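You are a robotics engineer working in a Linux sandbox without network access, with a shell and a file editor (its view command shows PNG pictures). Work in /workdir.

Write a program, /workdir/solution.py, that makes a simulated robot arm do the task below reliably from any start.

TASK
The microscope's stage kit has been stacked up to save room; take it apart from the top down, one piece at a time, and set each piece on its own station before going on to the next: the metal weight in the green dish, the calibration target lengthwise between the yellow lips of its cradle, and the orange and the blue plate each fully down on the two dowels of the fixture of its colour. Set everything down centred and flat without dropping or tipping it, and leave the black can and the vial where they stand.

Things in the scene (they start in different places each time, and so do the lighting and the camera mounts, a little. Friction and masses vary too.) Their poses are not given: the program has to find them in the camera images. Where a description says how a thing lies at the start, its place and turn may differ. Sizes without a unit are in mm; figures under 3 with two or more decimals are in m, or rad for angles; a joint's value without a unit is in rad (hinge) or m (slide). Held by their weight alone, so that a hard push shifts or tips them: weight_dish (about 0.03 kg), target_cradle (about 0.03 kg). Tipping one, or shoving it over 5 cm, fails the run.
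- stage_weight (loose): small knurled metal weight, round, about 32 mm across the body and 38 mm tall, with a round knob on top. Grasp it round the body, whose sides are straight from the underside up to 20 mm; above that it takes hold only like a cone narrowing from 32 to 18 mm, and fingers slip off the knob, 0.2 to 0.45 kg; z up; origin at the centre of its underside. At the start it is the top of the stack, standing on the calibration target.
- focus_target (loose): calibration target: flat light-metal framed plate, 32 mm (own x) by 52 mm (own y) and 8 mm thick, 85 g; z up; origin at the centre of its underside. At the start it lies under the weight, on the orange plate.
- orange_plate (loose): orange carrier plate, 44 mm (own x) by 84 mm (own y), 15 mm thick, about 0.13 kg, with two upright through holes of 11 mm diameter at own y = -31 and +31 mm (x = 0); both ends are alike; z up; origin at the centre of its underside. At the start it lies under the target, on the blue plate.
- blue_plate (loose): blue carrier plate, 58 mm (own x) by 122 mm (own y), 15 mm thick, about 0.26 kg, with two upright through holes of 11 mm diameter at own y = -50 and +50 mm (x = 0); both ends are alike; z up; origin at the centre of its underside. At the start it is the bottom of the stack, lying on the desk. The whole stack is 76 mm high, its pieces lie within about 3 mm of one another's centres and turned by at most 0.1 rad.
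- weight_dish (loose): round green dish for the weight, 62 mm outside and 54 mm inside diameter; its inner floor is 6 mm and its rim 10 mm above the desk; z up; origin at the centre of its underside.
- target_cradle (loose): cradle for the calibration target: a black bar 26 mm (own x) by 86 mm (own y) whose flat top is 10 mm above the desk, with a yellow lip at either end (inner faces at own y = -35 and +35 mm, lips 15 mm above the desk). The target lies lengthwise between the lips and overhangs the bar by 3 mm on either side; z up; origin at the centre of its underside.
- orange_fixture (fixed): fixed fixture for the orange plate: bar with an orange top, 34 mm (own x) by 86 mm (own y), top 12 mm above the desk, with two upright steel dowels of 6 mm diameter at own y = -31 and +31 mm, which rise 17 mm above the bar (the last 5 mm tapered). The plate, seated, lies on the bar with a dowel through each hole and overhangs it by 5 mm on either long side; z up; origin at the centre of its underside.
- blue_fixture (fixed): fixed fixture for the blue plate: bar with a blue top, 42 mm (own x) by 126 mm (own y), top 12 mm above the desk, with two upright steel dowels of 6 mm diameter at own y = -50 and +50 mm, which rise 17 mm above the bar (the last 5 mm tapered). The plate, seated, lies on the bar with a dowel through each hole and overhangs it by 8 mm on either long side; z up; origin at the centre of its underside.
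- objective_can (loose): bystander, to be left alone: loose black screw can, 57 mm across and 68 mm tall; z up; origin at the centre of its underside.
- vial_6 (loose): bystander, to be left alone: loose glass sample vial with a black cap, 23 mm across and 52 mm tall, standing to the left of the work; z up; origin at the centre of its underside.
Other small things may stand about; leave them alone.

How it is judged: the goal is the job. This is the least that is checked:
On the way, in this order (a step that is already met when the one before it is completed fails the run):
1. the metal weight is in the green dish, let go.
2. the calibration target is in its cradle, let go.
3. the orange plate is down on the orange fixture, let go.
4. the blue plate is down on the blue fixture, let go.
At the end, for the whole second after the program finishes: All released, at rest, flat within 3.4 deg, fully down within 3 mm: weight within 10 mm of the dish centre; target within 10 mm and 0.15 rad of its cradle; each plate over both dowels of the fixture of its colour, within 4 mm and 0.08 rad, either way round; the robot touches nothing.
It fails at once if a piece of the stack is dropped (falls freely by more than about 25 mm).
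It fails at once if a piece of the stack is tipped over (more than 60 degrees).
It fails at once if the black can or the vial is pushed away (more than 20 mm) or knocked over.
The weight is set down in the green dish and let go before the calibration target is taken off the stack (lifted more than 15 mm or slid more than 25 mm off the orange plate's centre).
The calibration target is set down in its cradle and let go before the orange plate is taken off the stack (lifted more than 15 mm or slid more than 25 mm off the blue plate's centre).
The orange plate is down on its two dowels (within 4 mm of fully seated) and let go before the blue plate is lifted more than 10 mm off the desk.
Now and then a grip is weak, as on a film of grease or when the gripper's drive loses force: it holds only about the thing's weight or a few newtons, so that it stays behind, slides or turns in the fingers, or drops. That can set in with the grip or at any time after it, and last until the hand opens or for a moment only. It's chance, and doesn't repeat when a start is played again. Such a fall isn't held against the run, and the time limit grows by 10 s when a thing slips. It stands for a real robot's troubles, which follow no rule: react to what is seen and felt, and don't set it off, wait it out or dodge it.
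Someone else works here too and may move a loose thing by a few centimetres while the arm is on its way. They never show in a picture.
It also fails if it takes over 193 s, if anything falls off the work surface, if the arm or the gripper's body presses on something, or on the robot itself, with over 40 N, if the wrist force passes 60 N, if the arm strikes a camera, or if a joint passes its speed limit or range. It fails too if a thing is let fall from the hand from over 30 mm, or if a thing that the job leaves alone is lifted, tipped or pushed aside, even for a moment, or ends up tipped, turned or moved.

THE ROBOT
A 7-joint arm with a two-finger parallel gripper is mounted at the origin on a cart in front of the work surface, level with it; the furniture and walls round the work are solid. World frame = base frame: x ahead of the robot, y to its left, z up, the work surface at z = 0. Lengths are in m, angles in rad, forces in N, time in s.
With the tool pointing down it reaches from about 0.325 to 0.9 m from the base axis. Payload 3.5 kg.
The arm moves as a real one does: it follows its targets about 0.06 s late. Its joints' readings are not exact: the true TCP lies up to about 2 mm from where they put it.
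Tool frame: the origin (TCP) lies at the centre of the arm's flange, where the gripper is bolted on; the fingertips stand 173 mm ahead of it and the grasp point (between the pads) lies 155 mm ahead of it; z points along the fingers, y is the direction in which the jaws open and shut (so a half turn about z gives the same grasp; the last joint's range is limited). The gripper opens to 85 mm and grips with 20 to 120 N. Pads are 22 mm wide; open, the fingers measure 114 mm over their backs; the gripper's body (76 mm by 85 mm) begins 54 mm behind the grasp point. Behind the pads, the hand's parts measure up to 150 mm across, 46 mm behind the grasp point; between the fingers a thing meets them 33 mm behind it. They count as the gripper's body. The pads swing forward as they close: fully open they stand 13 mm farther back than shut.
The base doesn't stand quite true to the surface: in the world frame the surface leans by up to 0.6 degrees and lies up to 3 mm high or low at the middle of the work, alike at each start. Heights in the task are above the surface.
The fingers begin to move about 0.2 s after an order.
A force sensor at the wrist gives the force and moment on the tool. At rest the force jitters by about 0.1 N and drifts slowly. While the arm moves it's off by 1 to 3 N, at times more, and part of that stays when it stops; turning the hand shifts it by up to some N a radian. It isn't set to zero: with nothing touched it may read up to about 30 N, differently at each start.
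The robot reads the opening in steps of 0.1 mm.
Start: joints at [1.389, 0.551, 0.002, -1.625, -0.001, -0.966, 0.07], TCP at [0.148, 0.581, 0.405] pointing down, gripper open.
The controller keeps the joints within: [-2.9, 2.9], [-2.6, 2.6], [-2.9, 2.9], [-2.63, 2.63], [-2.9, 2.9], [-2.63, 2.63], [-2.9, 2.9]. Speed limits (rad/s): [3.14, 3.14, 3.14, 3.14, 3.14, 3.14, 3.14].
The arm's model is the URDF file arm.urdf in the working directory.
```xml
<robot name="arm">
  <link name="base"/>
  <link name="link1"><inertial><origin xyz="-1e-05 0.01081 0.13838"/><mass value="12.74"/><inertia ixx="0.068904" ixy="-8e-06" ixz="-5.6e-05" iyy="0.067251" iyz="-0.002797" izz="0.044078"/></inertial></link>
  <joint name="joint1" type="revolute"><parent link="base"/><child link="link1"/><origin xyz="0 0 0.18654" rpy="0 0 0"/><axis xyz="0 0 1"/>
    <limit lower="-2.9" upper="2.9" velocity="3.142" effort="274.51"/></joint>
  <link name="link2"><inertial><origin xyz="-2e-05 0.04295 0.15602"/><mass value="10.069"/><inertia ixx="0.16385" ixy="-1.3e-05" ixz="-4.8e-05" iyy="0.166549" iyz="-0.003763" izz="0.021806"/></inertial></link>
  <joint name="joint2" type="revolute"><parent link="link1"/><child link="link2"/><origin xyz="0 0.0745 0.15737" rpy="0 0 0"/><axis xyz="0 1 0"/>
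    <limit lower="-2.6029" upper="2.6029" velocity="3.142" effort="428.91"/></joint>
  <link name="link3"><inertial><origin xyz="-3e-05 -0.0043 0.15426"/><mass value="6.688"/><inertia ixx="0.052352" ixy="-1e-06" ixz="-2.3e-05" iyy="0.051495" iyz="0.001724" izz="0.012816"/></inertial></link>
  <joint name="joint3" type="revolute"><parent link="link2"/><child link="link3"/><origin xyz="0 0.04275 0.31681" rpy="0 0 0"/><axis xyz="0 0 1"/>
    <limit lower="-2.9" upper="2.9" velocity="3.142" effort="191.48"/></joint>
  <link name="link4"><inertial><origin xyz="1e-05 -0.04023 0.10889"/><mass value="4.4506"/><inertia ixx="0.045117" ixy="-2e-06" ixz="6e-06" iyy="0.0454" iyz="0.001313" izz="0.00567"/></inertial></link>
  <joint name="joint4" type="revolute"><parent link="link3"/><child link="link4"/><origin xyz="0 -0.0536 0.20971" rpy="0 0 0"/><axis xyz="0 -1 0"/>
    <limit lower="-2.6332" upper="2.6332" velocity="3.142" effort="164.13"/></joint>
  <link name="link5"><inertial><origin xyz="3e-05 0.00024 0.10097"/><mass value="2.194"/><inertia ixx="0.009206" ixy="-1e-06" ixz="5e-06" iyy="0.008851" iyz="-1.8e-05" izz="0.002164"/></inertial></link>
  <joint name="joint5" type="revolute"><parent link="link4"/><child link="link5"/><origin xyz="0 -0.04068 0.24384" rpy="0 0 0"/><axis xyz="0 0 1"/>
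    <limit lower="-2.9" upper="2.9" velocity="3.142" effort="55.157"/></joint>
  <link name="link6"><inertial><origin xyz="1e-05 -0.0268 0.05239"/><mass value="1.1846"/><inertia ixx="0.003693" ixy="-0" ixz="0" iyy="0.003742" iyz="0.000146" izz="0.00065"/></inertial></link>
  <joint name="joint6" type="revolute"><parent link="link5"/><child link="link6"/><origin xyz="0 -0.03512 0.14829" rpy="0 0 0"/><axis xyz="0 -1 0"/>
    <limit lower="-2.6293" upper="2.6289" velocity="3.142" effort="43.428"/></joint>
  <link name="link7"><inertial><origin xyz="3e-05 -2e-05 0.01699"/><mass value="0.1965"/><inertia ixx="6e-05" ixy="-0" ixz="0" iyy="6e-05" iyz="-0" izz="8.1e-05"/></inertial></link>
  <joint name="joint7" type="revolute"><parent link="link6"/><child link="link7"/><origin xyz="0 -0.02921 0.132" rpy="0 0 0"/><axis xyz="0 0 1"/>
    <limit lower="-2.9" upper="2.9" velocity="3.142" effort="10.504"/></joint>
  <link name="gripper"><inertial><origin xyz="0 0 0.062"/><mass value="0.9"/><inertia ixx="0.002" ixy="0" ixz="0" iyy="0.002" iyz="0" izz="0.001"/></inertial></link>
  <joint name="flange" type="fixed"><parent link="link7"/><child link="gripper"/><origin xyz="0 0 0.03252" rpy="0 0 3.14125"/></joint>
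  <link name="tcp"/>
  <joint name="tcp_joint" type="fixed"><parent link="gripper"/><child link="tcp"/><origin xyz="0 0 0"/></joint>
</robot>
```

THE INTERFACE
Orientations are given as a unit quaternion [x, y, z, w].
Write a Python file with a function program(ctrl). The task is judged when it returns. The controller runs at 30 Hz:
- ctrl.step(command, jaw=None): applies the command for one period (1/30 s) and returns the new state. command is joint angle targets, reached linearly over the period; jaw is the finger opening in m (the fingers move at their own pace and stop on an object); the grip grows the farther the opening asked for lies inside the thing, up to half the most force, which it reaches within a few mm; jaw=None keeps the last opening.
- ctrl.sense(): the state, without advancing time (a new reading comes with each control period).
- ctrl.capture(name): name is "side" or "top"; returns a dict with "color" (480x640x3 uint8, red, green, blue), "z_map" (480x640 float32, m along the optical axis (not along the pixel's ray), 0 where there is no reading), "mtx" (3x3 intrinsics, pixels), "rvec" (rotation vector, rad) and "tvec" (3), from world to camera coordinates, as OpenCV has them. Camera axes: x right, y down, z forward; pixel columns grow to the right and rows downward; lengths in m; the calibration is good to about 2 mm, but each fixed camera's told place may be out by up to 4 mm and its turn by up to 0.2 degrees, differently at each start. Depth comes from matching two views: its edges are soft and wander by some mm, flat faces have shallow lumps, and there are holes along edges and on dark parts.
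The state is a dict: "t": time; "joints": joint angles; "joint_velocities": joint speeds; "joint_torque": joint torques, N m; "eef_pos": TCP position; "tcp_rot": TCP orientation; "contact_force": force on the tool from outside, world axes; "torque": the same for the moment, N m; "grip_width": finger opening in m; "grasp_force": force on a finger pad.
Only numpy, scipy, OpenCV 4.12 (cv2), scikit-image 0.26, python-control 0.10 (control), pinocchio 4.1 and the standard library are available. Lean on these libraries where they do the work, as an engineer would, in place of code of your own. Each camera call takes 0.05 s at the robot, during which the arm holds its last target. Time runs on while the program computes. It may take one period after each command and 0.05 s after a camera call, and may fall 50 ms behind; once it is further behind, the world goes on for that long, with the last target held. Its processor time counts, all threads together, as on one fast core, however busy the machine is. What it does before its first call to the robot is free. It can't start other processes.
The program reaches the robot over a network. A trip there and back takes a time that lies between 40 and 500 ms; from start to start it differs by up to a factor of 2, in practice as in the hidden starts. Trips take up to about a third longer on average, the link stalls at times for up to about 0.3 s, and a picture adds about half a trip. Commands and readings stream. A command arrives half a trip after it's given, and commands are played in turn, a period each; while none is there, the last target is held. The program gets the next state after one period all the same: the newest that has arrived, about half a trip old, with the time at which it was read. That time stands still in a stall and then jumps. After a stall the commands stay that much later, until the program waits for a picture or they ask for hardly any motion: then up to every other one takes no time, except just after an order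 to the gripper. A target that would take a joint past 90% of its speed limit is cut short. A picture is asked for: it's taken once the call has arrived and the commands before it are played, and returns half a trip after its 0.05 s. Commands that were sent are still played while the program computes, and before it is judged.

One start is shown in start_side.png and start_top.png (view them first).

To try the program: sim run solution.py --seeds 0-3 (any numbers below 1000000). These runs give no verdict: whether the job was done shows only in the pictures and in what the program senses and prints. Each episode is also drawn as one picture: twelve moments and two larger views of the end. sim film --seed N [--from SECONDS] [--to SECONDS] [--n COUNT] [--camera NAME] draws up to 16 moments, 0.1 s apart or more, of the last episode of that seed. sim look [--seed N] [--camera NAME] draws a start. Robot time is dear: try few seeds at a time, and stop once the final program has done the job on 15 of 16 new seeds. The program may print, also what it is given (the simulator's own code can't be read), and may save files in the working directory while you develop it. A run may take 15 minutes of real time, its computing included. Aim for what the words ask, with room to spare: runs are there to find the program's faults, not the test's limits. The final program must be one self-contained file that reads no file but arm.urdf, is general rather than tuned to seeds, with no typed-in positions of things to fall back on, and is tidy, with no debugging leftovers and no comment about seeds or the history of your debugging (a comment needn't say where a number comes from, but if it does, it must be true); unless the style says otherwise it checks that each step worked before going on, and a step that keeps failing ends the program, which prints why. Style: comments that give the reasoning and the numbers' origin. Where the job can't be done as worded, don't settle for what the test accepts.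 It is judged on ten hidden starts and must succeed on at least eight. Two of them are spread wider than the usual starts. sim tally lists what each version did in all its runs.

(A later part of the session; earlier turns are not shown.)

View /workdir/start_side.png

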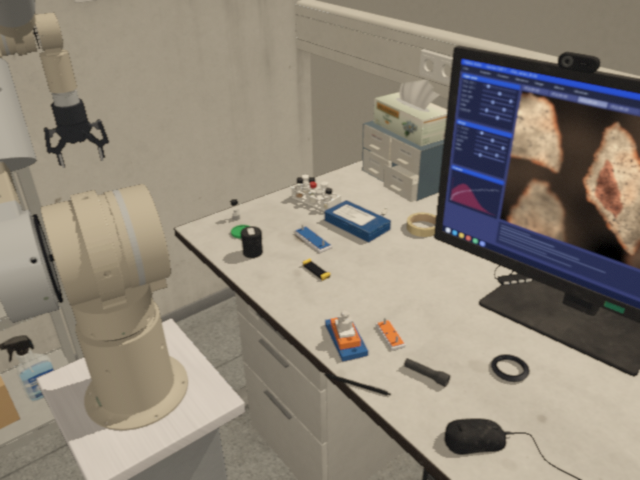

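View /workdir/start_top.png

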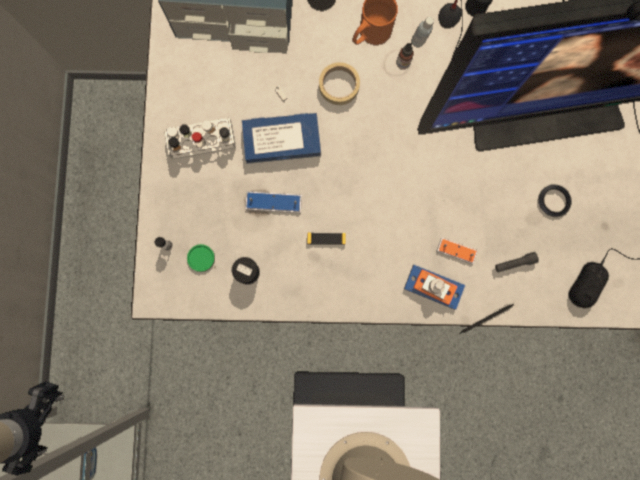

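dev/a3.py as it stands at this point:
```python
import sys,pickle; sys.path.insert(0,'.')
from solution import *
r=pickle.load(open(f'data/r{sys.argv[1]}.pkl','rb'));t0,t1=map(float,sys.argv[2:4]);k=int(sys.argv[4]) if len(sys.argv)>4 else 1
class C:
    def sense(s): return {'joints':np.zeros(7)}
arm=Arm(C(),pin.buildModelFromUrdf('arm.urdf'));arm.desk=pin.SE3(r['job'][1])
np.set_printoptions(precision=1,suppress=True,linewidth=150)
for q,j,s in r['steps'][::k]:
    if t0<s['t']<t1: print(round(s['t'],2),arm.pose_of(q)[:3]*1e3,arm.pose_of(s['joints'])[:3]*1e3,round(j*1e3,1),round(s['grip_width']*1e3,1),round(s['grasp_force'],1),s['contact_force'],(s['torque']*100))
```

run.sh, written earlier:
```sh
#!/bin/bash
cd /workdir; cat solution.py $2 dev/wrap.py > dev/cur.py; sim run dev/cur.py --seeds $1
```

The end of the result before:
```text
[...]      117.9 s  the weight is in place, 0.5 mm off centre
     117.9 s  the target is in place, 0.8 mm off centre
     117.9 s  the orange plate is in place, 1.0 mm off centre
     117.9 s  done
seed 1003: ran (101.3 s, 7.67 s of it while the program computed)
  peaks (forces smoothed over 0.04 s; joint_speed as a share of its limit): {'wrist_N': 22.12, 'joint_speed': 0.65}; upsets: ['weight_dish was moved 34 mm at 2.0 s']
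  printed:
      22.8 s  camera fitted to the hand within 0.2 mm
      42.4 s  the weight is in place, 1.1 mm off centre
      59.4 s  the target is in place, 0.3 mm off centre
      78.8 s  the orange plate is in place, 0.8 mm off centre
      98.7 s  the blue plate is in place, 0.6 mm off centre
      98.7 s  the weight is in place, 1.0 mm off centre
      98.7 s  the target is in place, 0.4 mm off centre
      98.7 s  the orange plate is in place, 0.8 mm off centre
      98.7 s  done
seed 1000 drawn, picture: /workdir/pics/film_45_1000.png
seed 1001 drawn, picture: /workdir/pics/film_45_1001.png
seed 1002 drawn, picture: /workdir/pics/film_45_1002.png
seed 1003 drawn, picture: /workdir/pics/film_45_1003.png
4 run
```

```bash
cd /workdir; sim film --seed 1001 --from 40 --to 43 --n 8; dev/run.sh 1001
```

```text
picture: /workdir/pics/part_5_1001.png
seed 1001: ran (104.07 s, 8.81 s of it while the program computed)
  peaks (forces smoothed over 0.04 s; joint_speed as a share of its limit): {'wrist_N': 57.76, 'joint_speed': 0.64}; upsets: ['weight_dish was moved 31 mm at 4.5 s']
  printed:
      18.4 s  camera fitted to the hand within 0.4 mm
      36.2 s  the weight is in place, 0.9 mm off centre
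      42.5 s  target: the fingers closed to 26 mm
      59.3 s  the target is in place, 0.3 mm off centre
      75.8 s  the orange plate is in place, 0.8 mm off centre
      80.0 s  blue plate: the grip gave way
     101.5 s  the blue plate is in place, 0.1 mm off centre
     101.5 s  the weight is in place, 1.0 mm off centre
     101.5 s  the target is in place, 0.2 mm off centre
     101.5 s  the orange plate is in place, 0.8 mm off centre
     101.5 s  done
    record 8989
seed 1001 drawn, picture: /workdir/pics/film_46_1001.png
1 run
```

```bash
cd /workdir; python dev/a3.py 8989 40.8 43 1; python dev/a3.py 8989 49.5 52.5 3; python dev/a3.py 8989 15.5 18.4 3;  python dev/a3.py 8989 23 24.6 2
```

View /workdir/pics/part_5_1001.png

```text
40.81 [566.9 259.8  31. ] [567.1 260.1  34.8] 48.0 48.0 21.2 [-22.    0.8  44.6] [-91.6 152.8 -17.6]
40.85 [566.9 259.8  31. ] [567.1 260.1  34.8] 48.0 48.0 21.2 [-21.9   0.8  44.6] [-91. 154. -18.]
40.88 [566.9 259.8  31. ] [567.1 260.1  34.8] 48.0 48.0 21.2 [-22.    0.7  44.6] [-91.9 153.2 -18.5]
40.92 [566.9 259.8  31. ] [567.1 260.1  34.8] 48.0 48.0 21.2 [-22.    0.9  44.6] [-91.7 152.1 -17.4]
40.95 [566.9 259.8  31. ] [567.1 260.1  34.8] 48.0 48.0 21.2 [-21.9   0.8  44.5] [-90.7 154.2 -18.3]
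40.98 [566.9 259.8  31. ] [567.1 260.1  34.8] 48.0 48.0 21.2 [-22.    0.7  44.7] [-90.8 151.9 -17.1]
41.02 [566.9 259.8  31. ] [567.1 260.1  34.8] 48.0 48.0 21.2 [-21.9   0.9  44.7] [-90.3 152.1 -18.5]
41.05 [566.9 259.8  31. ] [567.1 260.1  34.8] 48.0 48.0 21.2 [-21.9   0.9  44.6] [-90.6 151.9 -17.7]
41.08 [566.9 259.8  31. ] [567.1 260.1  34.8] 48.0 48.0 21.2 [-21.9   0.8  44.6] [-91.4 152.8 -18. ]
41.12 [566.9 259.8  31. ] [567.1 260.1  34.8] 48.0 48.0 21.2 [-22.    0.8  44.6] [-92.1 152.  -17.7]
41.15 [566.9 259.8  31. ] [567.1 260.1  34.8] 48.0 48.0 21.2 [-22.    0.8  44.8] [-91.6 153.5 -17.3]
41.18 [566.9 259.8  31. ] [567.1 260.1  34.8] 48.0 48.0 21.2 [-22.    0.9  44.6] [-91.3 152.1 -17.2]
41.22 [566.9 259.8  31. ] [567.1 260.1  34.8] 48.0 48.0 21.2 [-22.    0.9  44.6] [-91.4 154.  -18. ]
41.26 [566.9 259.8  31. ] [567.1 260.1  34.8] 48.0 48.0 21.2 [-21.9   0.9  44.6] [-92.4 151.5 -18.4]
41.28 [566.9 259.8  31. ] [567.1 260.1  34.8] 48.0 48.0 21.2 [-21.9   0.9  44.7] [-90.8 153.8 -17.3]
41.32 [566.9 259.8  31. ] [567.1 260.1  34.8] 48.0 48.0 21.2 [-22.    0.9  44.7] [-91.  153.2 -16.5]
41.35 [566.9 259.8  31. ] [567.1 260.1  34.8] 48.0 48.0 21.2 [-22.1   0.8  44.7] [-90.2 152.4 -17.4]
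41.38 [566.9 259.8  31. ] [567.1 260.1  34.8] 48.0 48.0 21.2 [-21.9   0.8  44.7] [-90.5 152.  -18. ]
41.42 [566.9 259.8  31. ] [567.1 260.1  34.8] 48.0 48.0 21.2 [-22.    0.8  44.6] [-90.8 152.3 -17.4]
41.45 [566.9 259.8  31. ] [567.1 260.1  34.8] 48.0 48.0 21.2 [-22.1   0.8  44.7] [-91.  152.4 -16.7]
41.48 [566.9 259.8  31. ] [567.1 260.1  34.8] 48.0 48.0 21.2 [-22.    0.8  44.6] [-91.3 153.7 -18.6]
41.52 [566.9 259.8  31. ] [567.1 260.1  34.8] 48.0 48.0 21.2 [-22.    0.8  44.7] [-90.5 154.  -17.3]
41.55 [566.9 259.8  31. ] [567.1 260.1  34.8] 48.0 48.0 21.2 [-22.    0.6  44.7] [-91.  153.8 -17.6]
41.58 [566.9 259.8  31. ] [567.1 260.1  34.8] 48.0 48.0 21.2 [-21.9   0.8  44.7] [-90.9 153.4 -16.1]
41.62 [566.9 259.8  31. ] [567.1 260.1  34.8] 48.0 48.0 21.2 [-22.    0.7  44.7] [-91.6 152.4 -18.5]
41.65 [566.9 259.8  31. ] [567.1 260.1  34.8] 48.0 48.0 21.2 [-22.    0.8  44.6] [-91.5 153.8 -17.5]
41.68 [566.9 259.8  31. ] [567.1 260.1  34.8] 48.0 48.0 21.2 [-21.9   0.9  44.7] [-90.7 151.  -17.8]
41.72 [566.9 259.8  31. ] [567.1 260.1  34.8] 48.0 48.0 21.2 [-22.    0.8  44.6] [-90.7 153.6 -17.3]
41.75 [566.9 259.8  31. ] [567.1 260.1  34.8] 48.0 48.0 21.2 [-22.    0.9  44.6] [-92.3 151.7 -16.9]
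41.78 [566.9 259.8  31. ] [567.1 260.1  34.8] 48.0 48.0 21.2 [-22.    0.8  44.6] [-90.9 154.  -18.2]
41.82 [566.9 259.8  31. ] [567.1 260.1  34.8] 48.0 48.0 21.2 [-21.8   0.9  44.6] [-92.2 153.6 -18.5]
41.85 [566.9 259.8  31. ] [567.1 260.1  34.8] 48.0 48.0 21.2 [-22.    0.7  44.6] [-91.8 152.4 -17.4]
41.88 [566.9 259.8  31. ] [567.1 260.1  34.8] 48.0 48.0 21.2 [-21.9   0.8  44.7] [-91.7 153.7 -19. ]
41.92 [566.9 259.8  31. ] [567.1 260.1  34.8] 25.0 48.0 21.2 [-21.9   0.8  44.8] [-91.5 153.8 -17.8]
41.95 [566.9 259.8  31. ] [567.1 260.1  34.8] 25.0 48.0 21.2 [-21.9   0.8  44.6] [-92.2 152.6 -18.2]
41.98 [566.9 259.8  31. ] [567.1 260.1  34.8] 25.0 48.0 21.2 [-21.9   0.7  44.6] [-91.5 151.9 -18.6]
42.02 [566.9 259.8  31. ] [567.1 260.1  34.8] 25.0 48.0 21.2 [-21.9   0.8  44.6] [-90.5 154.2 -16.8]
42.05 [566.9 259.8  31. ] [567.1 260.1  34.8] 25.0 48.0 21.2 [-21.9   0.8  44.8] [-91.4 152.7 -17.6]
42.09 [566.9 259.8  31. ] [567.1 260.1  34.8] 25.0 48.0 21.2 [-22.    0.8  44.6] [-90.4 152.  -17.5]
42.12 [566.9 259.8  31. ] [567.1 260.1  34.8] 25.0 48.0 21.2 [-21.9   1.   44.5] [-92.2 153.5 -17.7]
42.15 [566.9 259.8  31. ] [567.1 260.1  34.8] 25.0 48.0 21.2 [-21.9   0.9  44.6] [-91.6 152.2 -17.5]
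42.17 [566.9 259.8  31. ] [567.1 260.1  34.8] 25.0 48.0 21.2 [-22.    0.8  44.7] [-90.1 151.6 -16.2]
42.22 [566.9 259.8  31. ] [567.1 260.1  34.8] 25.0 48.0 21.2 [-21.9   0.9  44.6] [-90.9 152.  -18.2]
42.25 [566.9 259.8  31. ] [567.6 259.3  35.1] 25.0 45.7 22.7 [-18.5  -7.2  47.1] [-250.8   89.2  -22.7]
42.28 [566.9 259.8  31. ] [568.9 257.5  35.7] 25.0 41.1 22.8 [-16.6 -10.5  46.7] [-304.4   30.1  -19.7]
42.32 [566.9 259.8  31. ] [570.1 255.7  36.2] 25.0 36.3 41.4 [-19.6  -4.6  64.3] [-152.5  122.8  -12.2]
42.36 [566.9 259.8  31. ] [570.9 256.5  36.6] 25.0 33.1 22.5 [-19.   -1.2  41.6] [ 98.7 147.7   0.5]
42.38 [566.9 259.8  31. ] [570.8 258.2  36.9] 25.0 29.1 26.9 [-22.   -8.5  57.2] [-307.3  109.6  -20.7]
42.42 [566.9 259.8  31. ] [571.3 258.4  37.3] 25.0 25.9 34.8 [-14.1  -8.6  51.1] [-275.1   -6.6  -12.8]
42.45 [566.9 259.8  31. ] [571.5 258.1  37.2] 25.0 25.7 42.0 [-20.8   0.5  60.8] [-75.  136.8  -5.1]
42.48 [566.9 259.8  31. ] [571.5 258.1  37.2] 42.0 25.5 41.8 [-21.7   1.3  59.4] [-50.7 150.6  -4.3]
42.52 [566.9 259.8  31. ] [571.4 258.2  37.3] 42.0 25.5 37.9 [-17.2  -5.   55.5] [-193.6   56.3   -9. ]
42.55 [566.9 259.8  31. ] [571.4 258.2  37.3] 42.0 25.5 39.5 [-18.   -4.3  57.8] [-181.2   74.7   -8. ]
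42.58 [566.9 259.8  31. ] [571.5 258.1  37.3] 42.0 25.5 40.6 [-20.3   0.1  57.9] [-81.2 127.3  -4.4]
42.62 [566.9 259.8  31. ] [571.5 258.1  37.2] 42.0 25.5 39.9 [-19.2  -1.9  57.8] [-124.1  105.7   -6.1]
42.65 [566.9 259.8  31. ] [571.4 258.2  37.3] 42.0 25.5 38.9 [-17.9  -4.5  56.8] [-182.7   67.6   -8.8]
42.68 [566.9 259.8  31. ] [571.5 258.2  37.3] 42.0 25.5 39.8 [-19.1  -2.   57.4] [-133.4   97.    -6.6]
42.72 [566.9 259.8  31. ] [571.5 258.1  37.2] 42.0 25.5 40.4 [-20.1  -1.1  58.1] [-106.5  116.4   -4.8]
42.75 [566.9 259.8  31. ] [571.5 258.2  37.3] 42.0 25.5 39.4 [-18.6  -2.9  57.5] [-149.7   88.    -7.5]
42.78 [566.9 259.8  31. ] [571.5 258.2  37.3] 42.0 25.5 39.4 [-18.5  -3.2  57.4] [-158.3   84.1   -7.4]
42.82 [566.9 259.8  31. ] [571.5 258.1  37.2] 42.0 25.5 40.0 [-19.5  -1.8  57.7] [-122.9  105.9   -6.7]
42.85 [566.9 259.8  31. ] [571.  258.9  36.9] 42.0 29.1 28.9 [-23.4   5.8  59.6] [ 30.9 163.8  -3.2]
42.88 [566.9 259.8  31. ] [570.5 260.5  36.6] 42.0 33.9 24.4 [-20.7   5.6  50.4] [ 15.8 121.8  -4.4]
42.92 [566.9 259.8  31. ] [569.7 262.1  36.1] 42.0 38.9 21.8 [-20.6   6.5  45.6] [ 30.8 124.6  -4.6]
42.95 [566.9 259.8  31. ] [569.7 262.7  35.8] 42.0 41.7 22.2 [-20.4   6.5  46.2] [ 33.3 115.7  -2.2]
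42.98 [566.9 259.8  31.2] [569.9 262.6  35.8] 42.0 42.0 19.5 [-19.2   6.   41.2] [41.4 96.2 -2.6]
49.56 [572.  240.7  35.4] [572.3 240.8  36.6] 44.0 44.0 0.0 [-12.2  -1.1   2.2] [-0.7  9.7 -1.2]
49.66 [572.  240.7  34.6] [572.  240.7  35.4] 44.0 44.0 0.0 [-11.7  -1.2   1.7] [-0.3  9.  -1.7]
49.76 [572.  240.7  33.7] [571.9 240.6  35.2] 44.0 44.0 0.0 [-12.   -1.3   2. ] [-0.9 11.  -1.5]
49.86 [572.  240.7  33.7] [572.2 240.8  34.7] 44.0 44.0 0.0 [-12.2  -1.4   2.1] [-1.  10.9 -1.6]
49.96 [572.  240.7  32.7] [571.9 240.6  33.6] 44.0 44.0 0.0 [-12.1  -1.1   1.9] [ 0.3 11.2 -2. ]
50.06 [572.  240.7  32. ] [572.  240.6  33.5] 44.0 44.0 0.0 [-12.   -1.    1.9] [-1.4 11.8 -0.7]
50.16 [572.  240.7  31.8] [572.2 240.7  32.8] 44.0 44.0 0.0 [-12.4  -1.    1.8] [-0.4 11.9 -1.9]
50.26 [572.  240.7  31. ] [571.9 240.5  31.8] 44.0 44.0 0.0 [-12.1  -0.8   2. ] [-1.2 10.7 -1.1]
50.36 [572.  240.7  31. ] [572.1 240.6  31.8] 44.0 44.0 0.0 [-12.1  -0.8   2.4] [-1.7 11.  -0.9]
50.46 [572.  240.7  31. ] [572.  240.6  31. ] 44.0 44.0 0.0 [-12.   -1.    2.2] [-0.9 11.1 -1.4]
50.56 [572.  240.7  31. ] [571.9 240.6  30.9] 25.0 44.0 0.0 [-11.9  -1.    2.1] [-0.5 11.5 -0.4]
50.66 [572.  240.7  31. ] [571.9 240.6  30.8] 25.0 44.0 0.0 [-11.9  -1.1   1.9] [-0.8 12.  -0.8]
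50.76 [572.  240.7  31. ] [572.  240.6  30.9] 25.0 44.0 0.0 [-11.7  -0.8   2.2] [-1.5 11.7  0.2]
50.86 [572.  240.7  31. ] [571.9 240.6  30.8] 25.0 36.8 0.0 [-11.8  -0.9   2. ] [-1.1 11.1 -2.2]
50.96 [572.  240.7  31. ] [572.4 240.8  31.3] 25.0 29.8 59.3 [-11.4  -1.4   1.6] [-1.  11.3 -1.7]
51.06 [572.  240.7  31. ] [572.5 240.8  31.2] 25.0 29.8 59.9 [-12.1  -0.5   7.4] [ 2.1 22.3 -1.4]
51.17 [572.  240.7  31.2] [572.4 240.8  31.2] 25.0 29.8 59.9 [-12.1  -0.2   7. ] [ 6.1 18.5 -1.7]
51.26 [572.  240.7  33.7] [572.4 240.8  31.2] 25.0 29.8 59.9 [-12.   -0.2   6.9] [ 5.3 18.3 -2.7]
51.36 [572.  240.7  38.9] [572.4 240.8  31.3] 25.0 29.8 59.7 [-11.6  -0.7   5.1] [ 1.4 10.5 -1.7]
51.46 [572.  240.7  43. ] [571.  240.2  32.3] 25.0 29.8 59.3 [-12.7  -0.9   0.1] [-2.6 15.  -1.6]
51.57 [572.  240.7  44. ] [571.2 240.2  38.7] 25.0 29.8 59.3 [-11.5  -1.2   1.3] [-2.4 12.  -1.1]
51.66 [572.  240.7  44. ] [572.3 240.7  43.9] 25.0 29.8 59.3 [-11.3  -0.8   1.7] [-0.9  9.9 -1.7]
51.76 [571.9 240.6  44. ] [572.5 240.8  45.1] 25.0 29.8 59.3 [-11.3  -0.9   1.2] [-1.3  9.9 -0.9]
51.86 [570.3 238.5  44.2] [572.1 240.6  44.6] 25.0 29.8 59.3 [-11.8  -1.4   1. ] [-0.1  9.8 -1.3]
51.96 [565.3 231.4  44.5] [571.9 240.6  44.2] 25.0 29.8 59.3 [-12.   -1.1   0.7] [-0.6 11.5 -1.3]
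52.07 [556.8 218.4  44.8] [570.2 238.8  43.7] 25.0 29.8 59.3 [-11.5  -0.8   0.9] [ 7.4  5.9 -0.6]
52.16 [547.7 201.4  44.9] [564.7 231.6  43.5] 25.0 29.8 59.3 [-10.9   0.2   1. ] [ 6.9  6.9 -1.4]
52.26 [541.  183.2  43.8] [555.9 217.9  44.4] 25.0 29.8 59.3 [-11.    1.3   0.8] [ 3.3  8.8 -0.9]
52.36 [536.6 164.5  41.3] [546.7 200.4  45.2] 25.0 29.8 59.3 [-12.6   0.1   1.1] [-0.5 14.3 -1.4]
52.46 [532.5 145.7  38.6] [540.3 181.8  44.8] 25.0 29.8 59.3 [-12.6  -0.3   0.7] [-0.4 14.9 -2.3]
15.55 [625.  355.   11.3] [625.4 355.4  12.8] 0.0 0.0 0.0 [-11.6   0.6   2.5] [ 1.3 11.4  5. ]
15.65 [625.  355.   11.3] [625.5 355.4  12.8] 0.0 0.0 0.0 [-11.6   0.5   2.4] [ 3.8 10.9  4. ]
15.75 [625.  355.   11.2] [625.5 355.2  12.4] 0.0 0.0 0.0 [-11.7   0.4   2.2] [ 2.1 11.4  3.6]
15.85 [625.  355.   10.7] [625.2 355.1  11.9] 0.0 0.0 0.0 [-11.4   0.5   2.7] [ 1.3 12.   3.7]
15.95 [625.  355.   10.3] [625.2 355.   11.5] 0.0 0.0 0.0 [-11.4   0.2   2.7] [ 1.1 12.2  3.3]
16.05 [625.  355.    9.8] [625.1 355.   10.8] 0.0 0.0 0.0 [-11.4   0.    2.5] [ 0.7 10.9  4.1]
16.15 [625.  355.    8.9] [625.  354.9  10.2] 0.0 0.0 0.0 [-11.6   0.5   2.2] [ 2.2 11.   5.4]
16.26 [625.  355.    8.5] [625.1 355.    9.7] 0.0 0.0 0.0 [-11.6   0.4   2.4] [ 1.3 10.2  4.8]
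16.35 [625.  355.    7.8] [625.  355.    8.9] 0.0 0.0 0.0 [-11.5   0.5   2.5] [ 0.3 11.7  3.4]
16.45 [625. 355.   7.] [625.  354.9   8.3] 0.0 0.0 0.0 [-11.6   0.1   2.3] [ 2.7 11.4  3.5]
16.56 [625.  355.    6.7] [625.1 355.1   7.8] 0.0 0.0 0.0 [-11.9   0.2   2.2] [ 0.9 11.3  3.2]
16.65 [625.  355.    5.9] [625.  354.9   6.9] 0.0 0.0 0.0 [-11.7   0.8   2. ] [ 1.7 12.3  5. ]
16.75 [625.  355.    5.2] [625.  355.    6.6] 0.0 0.0 0.0 [-11.7   0.4   2.2] [ 1.7 10.9  4.2]
16.85 [625.  355.    4.9] [625.1 355.1   6. ] 0.0 0.0 0.0 [-11.5   0.5   2. ] [ 0.4 11.3  4.3]
16.95 [625.  355.    3.9] [624.9 354.9   5. ] 0.0 0.0 0.0 [-11.7   0.2   1.9] [ 0.8 12.4  3.8]
17.05 [625.  355.    3.5] [625.2 355.    4.9] 0.0 0.0 0.0 [-11.7   0.3   2.6] [ 0.  11.1  4. ]
17.15 [625. 355.   3.] [625.1 355.    4. ] 0.0 0.0 0.0 [-11.8   0.4   2.1] [ 1.  12.8  4.2]
17.25 [625. 355.   2.] [624.8 354.8   3.2] 0.0 0.0 0.0 [-11.6   0.3   2.1] [ 0.8 11.7  5. ]
17.35 [625.  355.    1.8] [625.2 355.    3.2] 0.0 0.0 0.0 [-11.8   0.5   2.1] [ 0.5 11.2  3.3]
17.45 [625.  355.    1.2] [625.1 355.    2.1] 0.0 0.0 0.0 [-11.8   0.3   2.1] [ 1.6 12.1  3.5]
17.55 [625.  355.    0.2] [624.8 354.8   1.4] 0.0 0.0 0.0 [-12.    0.5   1.9] [ 2.2 12.9  3.9]
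17.65 [625. 355.  -0.] [625.2 355.    1.5] 0.0 0.0 0.0 [-11.6   0.3   2.4] [ 1.8 11.   3.9]
17.75 [625.  355.   -0.7] [625.  355.    0.3] 0.0 0.0 0.0 [-12.   -0.1   2.1] [ 0.7 12.6  3.5]
17.85 [625. 355.  -1.] [625.2 355.1   0. ] 0.0 0.0 2.8 [-12.2   0.6   7.1] [10.4 22.9  4.2]
17.96 [625.  355.    0.1] [625.2 355.1  -0. ] 0.0 0.0 3.8 [-13.5   0.3   9.4] [ 4.6 45.6  4.3]
18.05 [625.  355.    3.6] [625.2 355.1  -0. ] 0.0 0.0 4.6 [-14.1   0.3  11. ] [ 3.  62.3  4.1]
18.15 [625.1 355.   15. ] [625.2 355.1   0. ] 0.0 0.0 1.9 [-12.9   0.1   5.6] [-2.7 36.7  2.4]
18.25 [625.  355.   26.4] [624.1 354.5   1.4] 0.0 0.0 0.0 [-12.3   0.    1.1] [ 1.  13.3  3.7]
18.35 [625.  355.   29.9] [624.1 354.4  13. ] 0.0 0.0 0.0 [-11.2   0.    1.7] [ 1.4 12.8  4.4]
23.05 [566.4 245.7  46.7] [565.2 245.3  46. ] 54.0 54.0 0.0 [-11.8   0.2   1.8] [ 1.5 12.2  4.2]
23.12 [566.4 245.7  45.2] [566.1 245.6  47.2] 54.0 54.0 0.0 [-11.5   0.5   2.4] [ 2.2 10.4  3.7]
23.18 [566.4 245.7  44.2] [566.3 245.8  47.7] 54.0 54.0 0.0 [-11.4  -0.1   2.3] [ 0.4 13.4  4.2]
23.25 [566.4 245.7  44. ] [567.  246.   47.6] 54.0 54.0 0.0 [-11.5   0.4   2.3] [ 2.2 10.4  4.2]
23.32 [566.4 245.7  44. ] [567.3 246.1  46.5] 54.0 54.0 0.0 [-11.7   0.3   2.5] [ 1.7 11.7  3.4]
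23.38 [566.4 245.7  44. ] [566.9 245.9  44.8] 54.0 54.0 0.0 [-11.6   0.4   2.1] [ 2.5 10.9  3.2]
23.45 [566.4 245.7  44. ] [566.5 245.6  44.1] 25.0 54.0 0.0 [-11.7  -0.    2.1] [ 0.8 11.6  4.4]
23.52 [566.4 245.7  44. ] [566.6 245.6  44.2] 25.0 54.0 0.0 [-11.6   0.    2.1] [-0.1 11.6  3.3]
23.58 [566.4 245.7  44. ] [566.6 245.7  44.2] 25.0 54.0 0.0 [-11.6   0.5   2.1] [ 2.  10.4  2.9]
23.65 [566.4 245.7  44. ] [566.6 245.6  44.1] 25.0 54.0 0.0 [-11.6   0.1   2.1] [ 0.6 11.9  3.6]
23.72 [566.4 245.7  44. ] [566.6 245.7  44.2] 25.0 54.0 0.0 [-11.6   0.2   2.1] [ 0.3 11.4  3.2]
23.78 [566.4 245.7  44. ] [566.6 245.7  44.1] 25.0 46.9 0.0 [-11.6   0.    2. ] [ 2.  11.6  3.7]
23.85 [566.4 245.7  44. ] [566.6 245.6  44.1] 25.0 37.0 0.0 [-11.5   0.1   2.1] [ 1.3 10.6  3.6]
23.92 [566.4 245.7  44. ] [566.7 245.8  44.5] 25.0 28.8 59.5 [-13.6  -1.2   1.3] [-20.8  44.4   1.6]
23.98 [566.4 245.7  44. ] [566.9 246.   44.5] 25.0 28.8 60.5 [-13.3   0.7   9.6] [ 7.3 52.   4.7]
24.05 [566.4 245.7  44. ] [566.9 246.   44.5] 25.0 28.8 60.5 [-12.7   1.1  10.1] [16.6 40.8  6.1]
24.12 [566.4 245.7  44.1] [566.9 246.   44.5] 25.0 28.8 60.3 [-12.5   1.2   7.9] [20.  32.8  6.1]
24.18 [566.4 245.7  44.7] [566.9 246.   44.5] 25.0 28.8 60.3 [-12.3   1.2   7.7] [21.5 29.   3.2]
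24.25 [566.4 245.7  46.7] [566.9 246.   44.5] 25.0 28.8 60.3 [-12.3   1.    7.8] [20.1 30.3  5.2]
24.32 [566.5 245.7  50.1] [566.9 246.   44.5] 25.0 28.8 60.3 [-12.7   1.1   8.1] [21.  33.6  4.1]
24.38 [566.5 245.7  54. ] [566.9 246.   44.5] 25.0 28.8 59.7 [-10.6   0.8   1.4] [11.2 -0.6  4.4]
24.45 [566.5 245.7  58. ] [565.3 245.2  45.1] 25.0 28.8 59.4 [-12.5  -0.5  -1.8] [-1.5 19.4  3.5]
24.52 [566.5 245.7  61.8] [565.  245.1  48.5] 25.0 28.8 59.4 [-11.2  -0.1  -1.2] [ 0.8 11.9  3.2]
24.59 [566.4 245.7  64.6] [565.3 245.3  53.9] 25.0 28.8 59.4 [-11.7  -0.4  -1.7] [-0.1 13.9  4.2]
```

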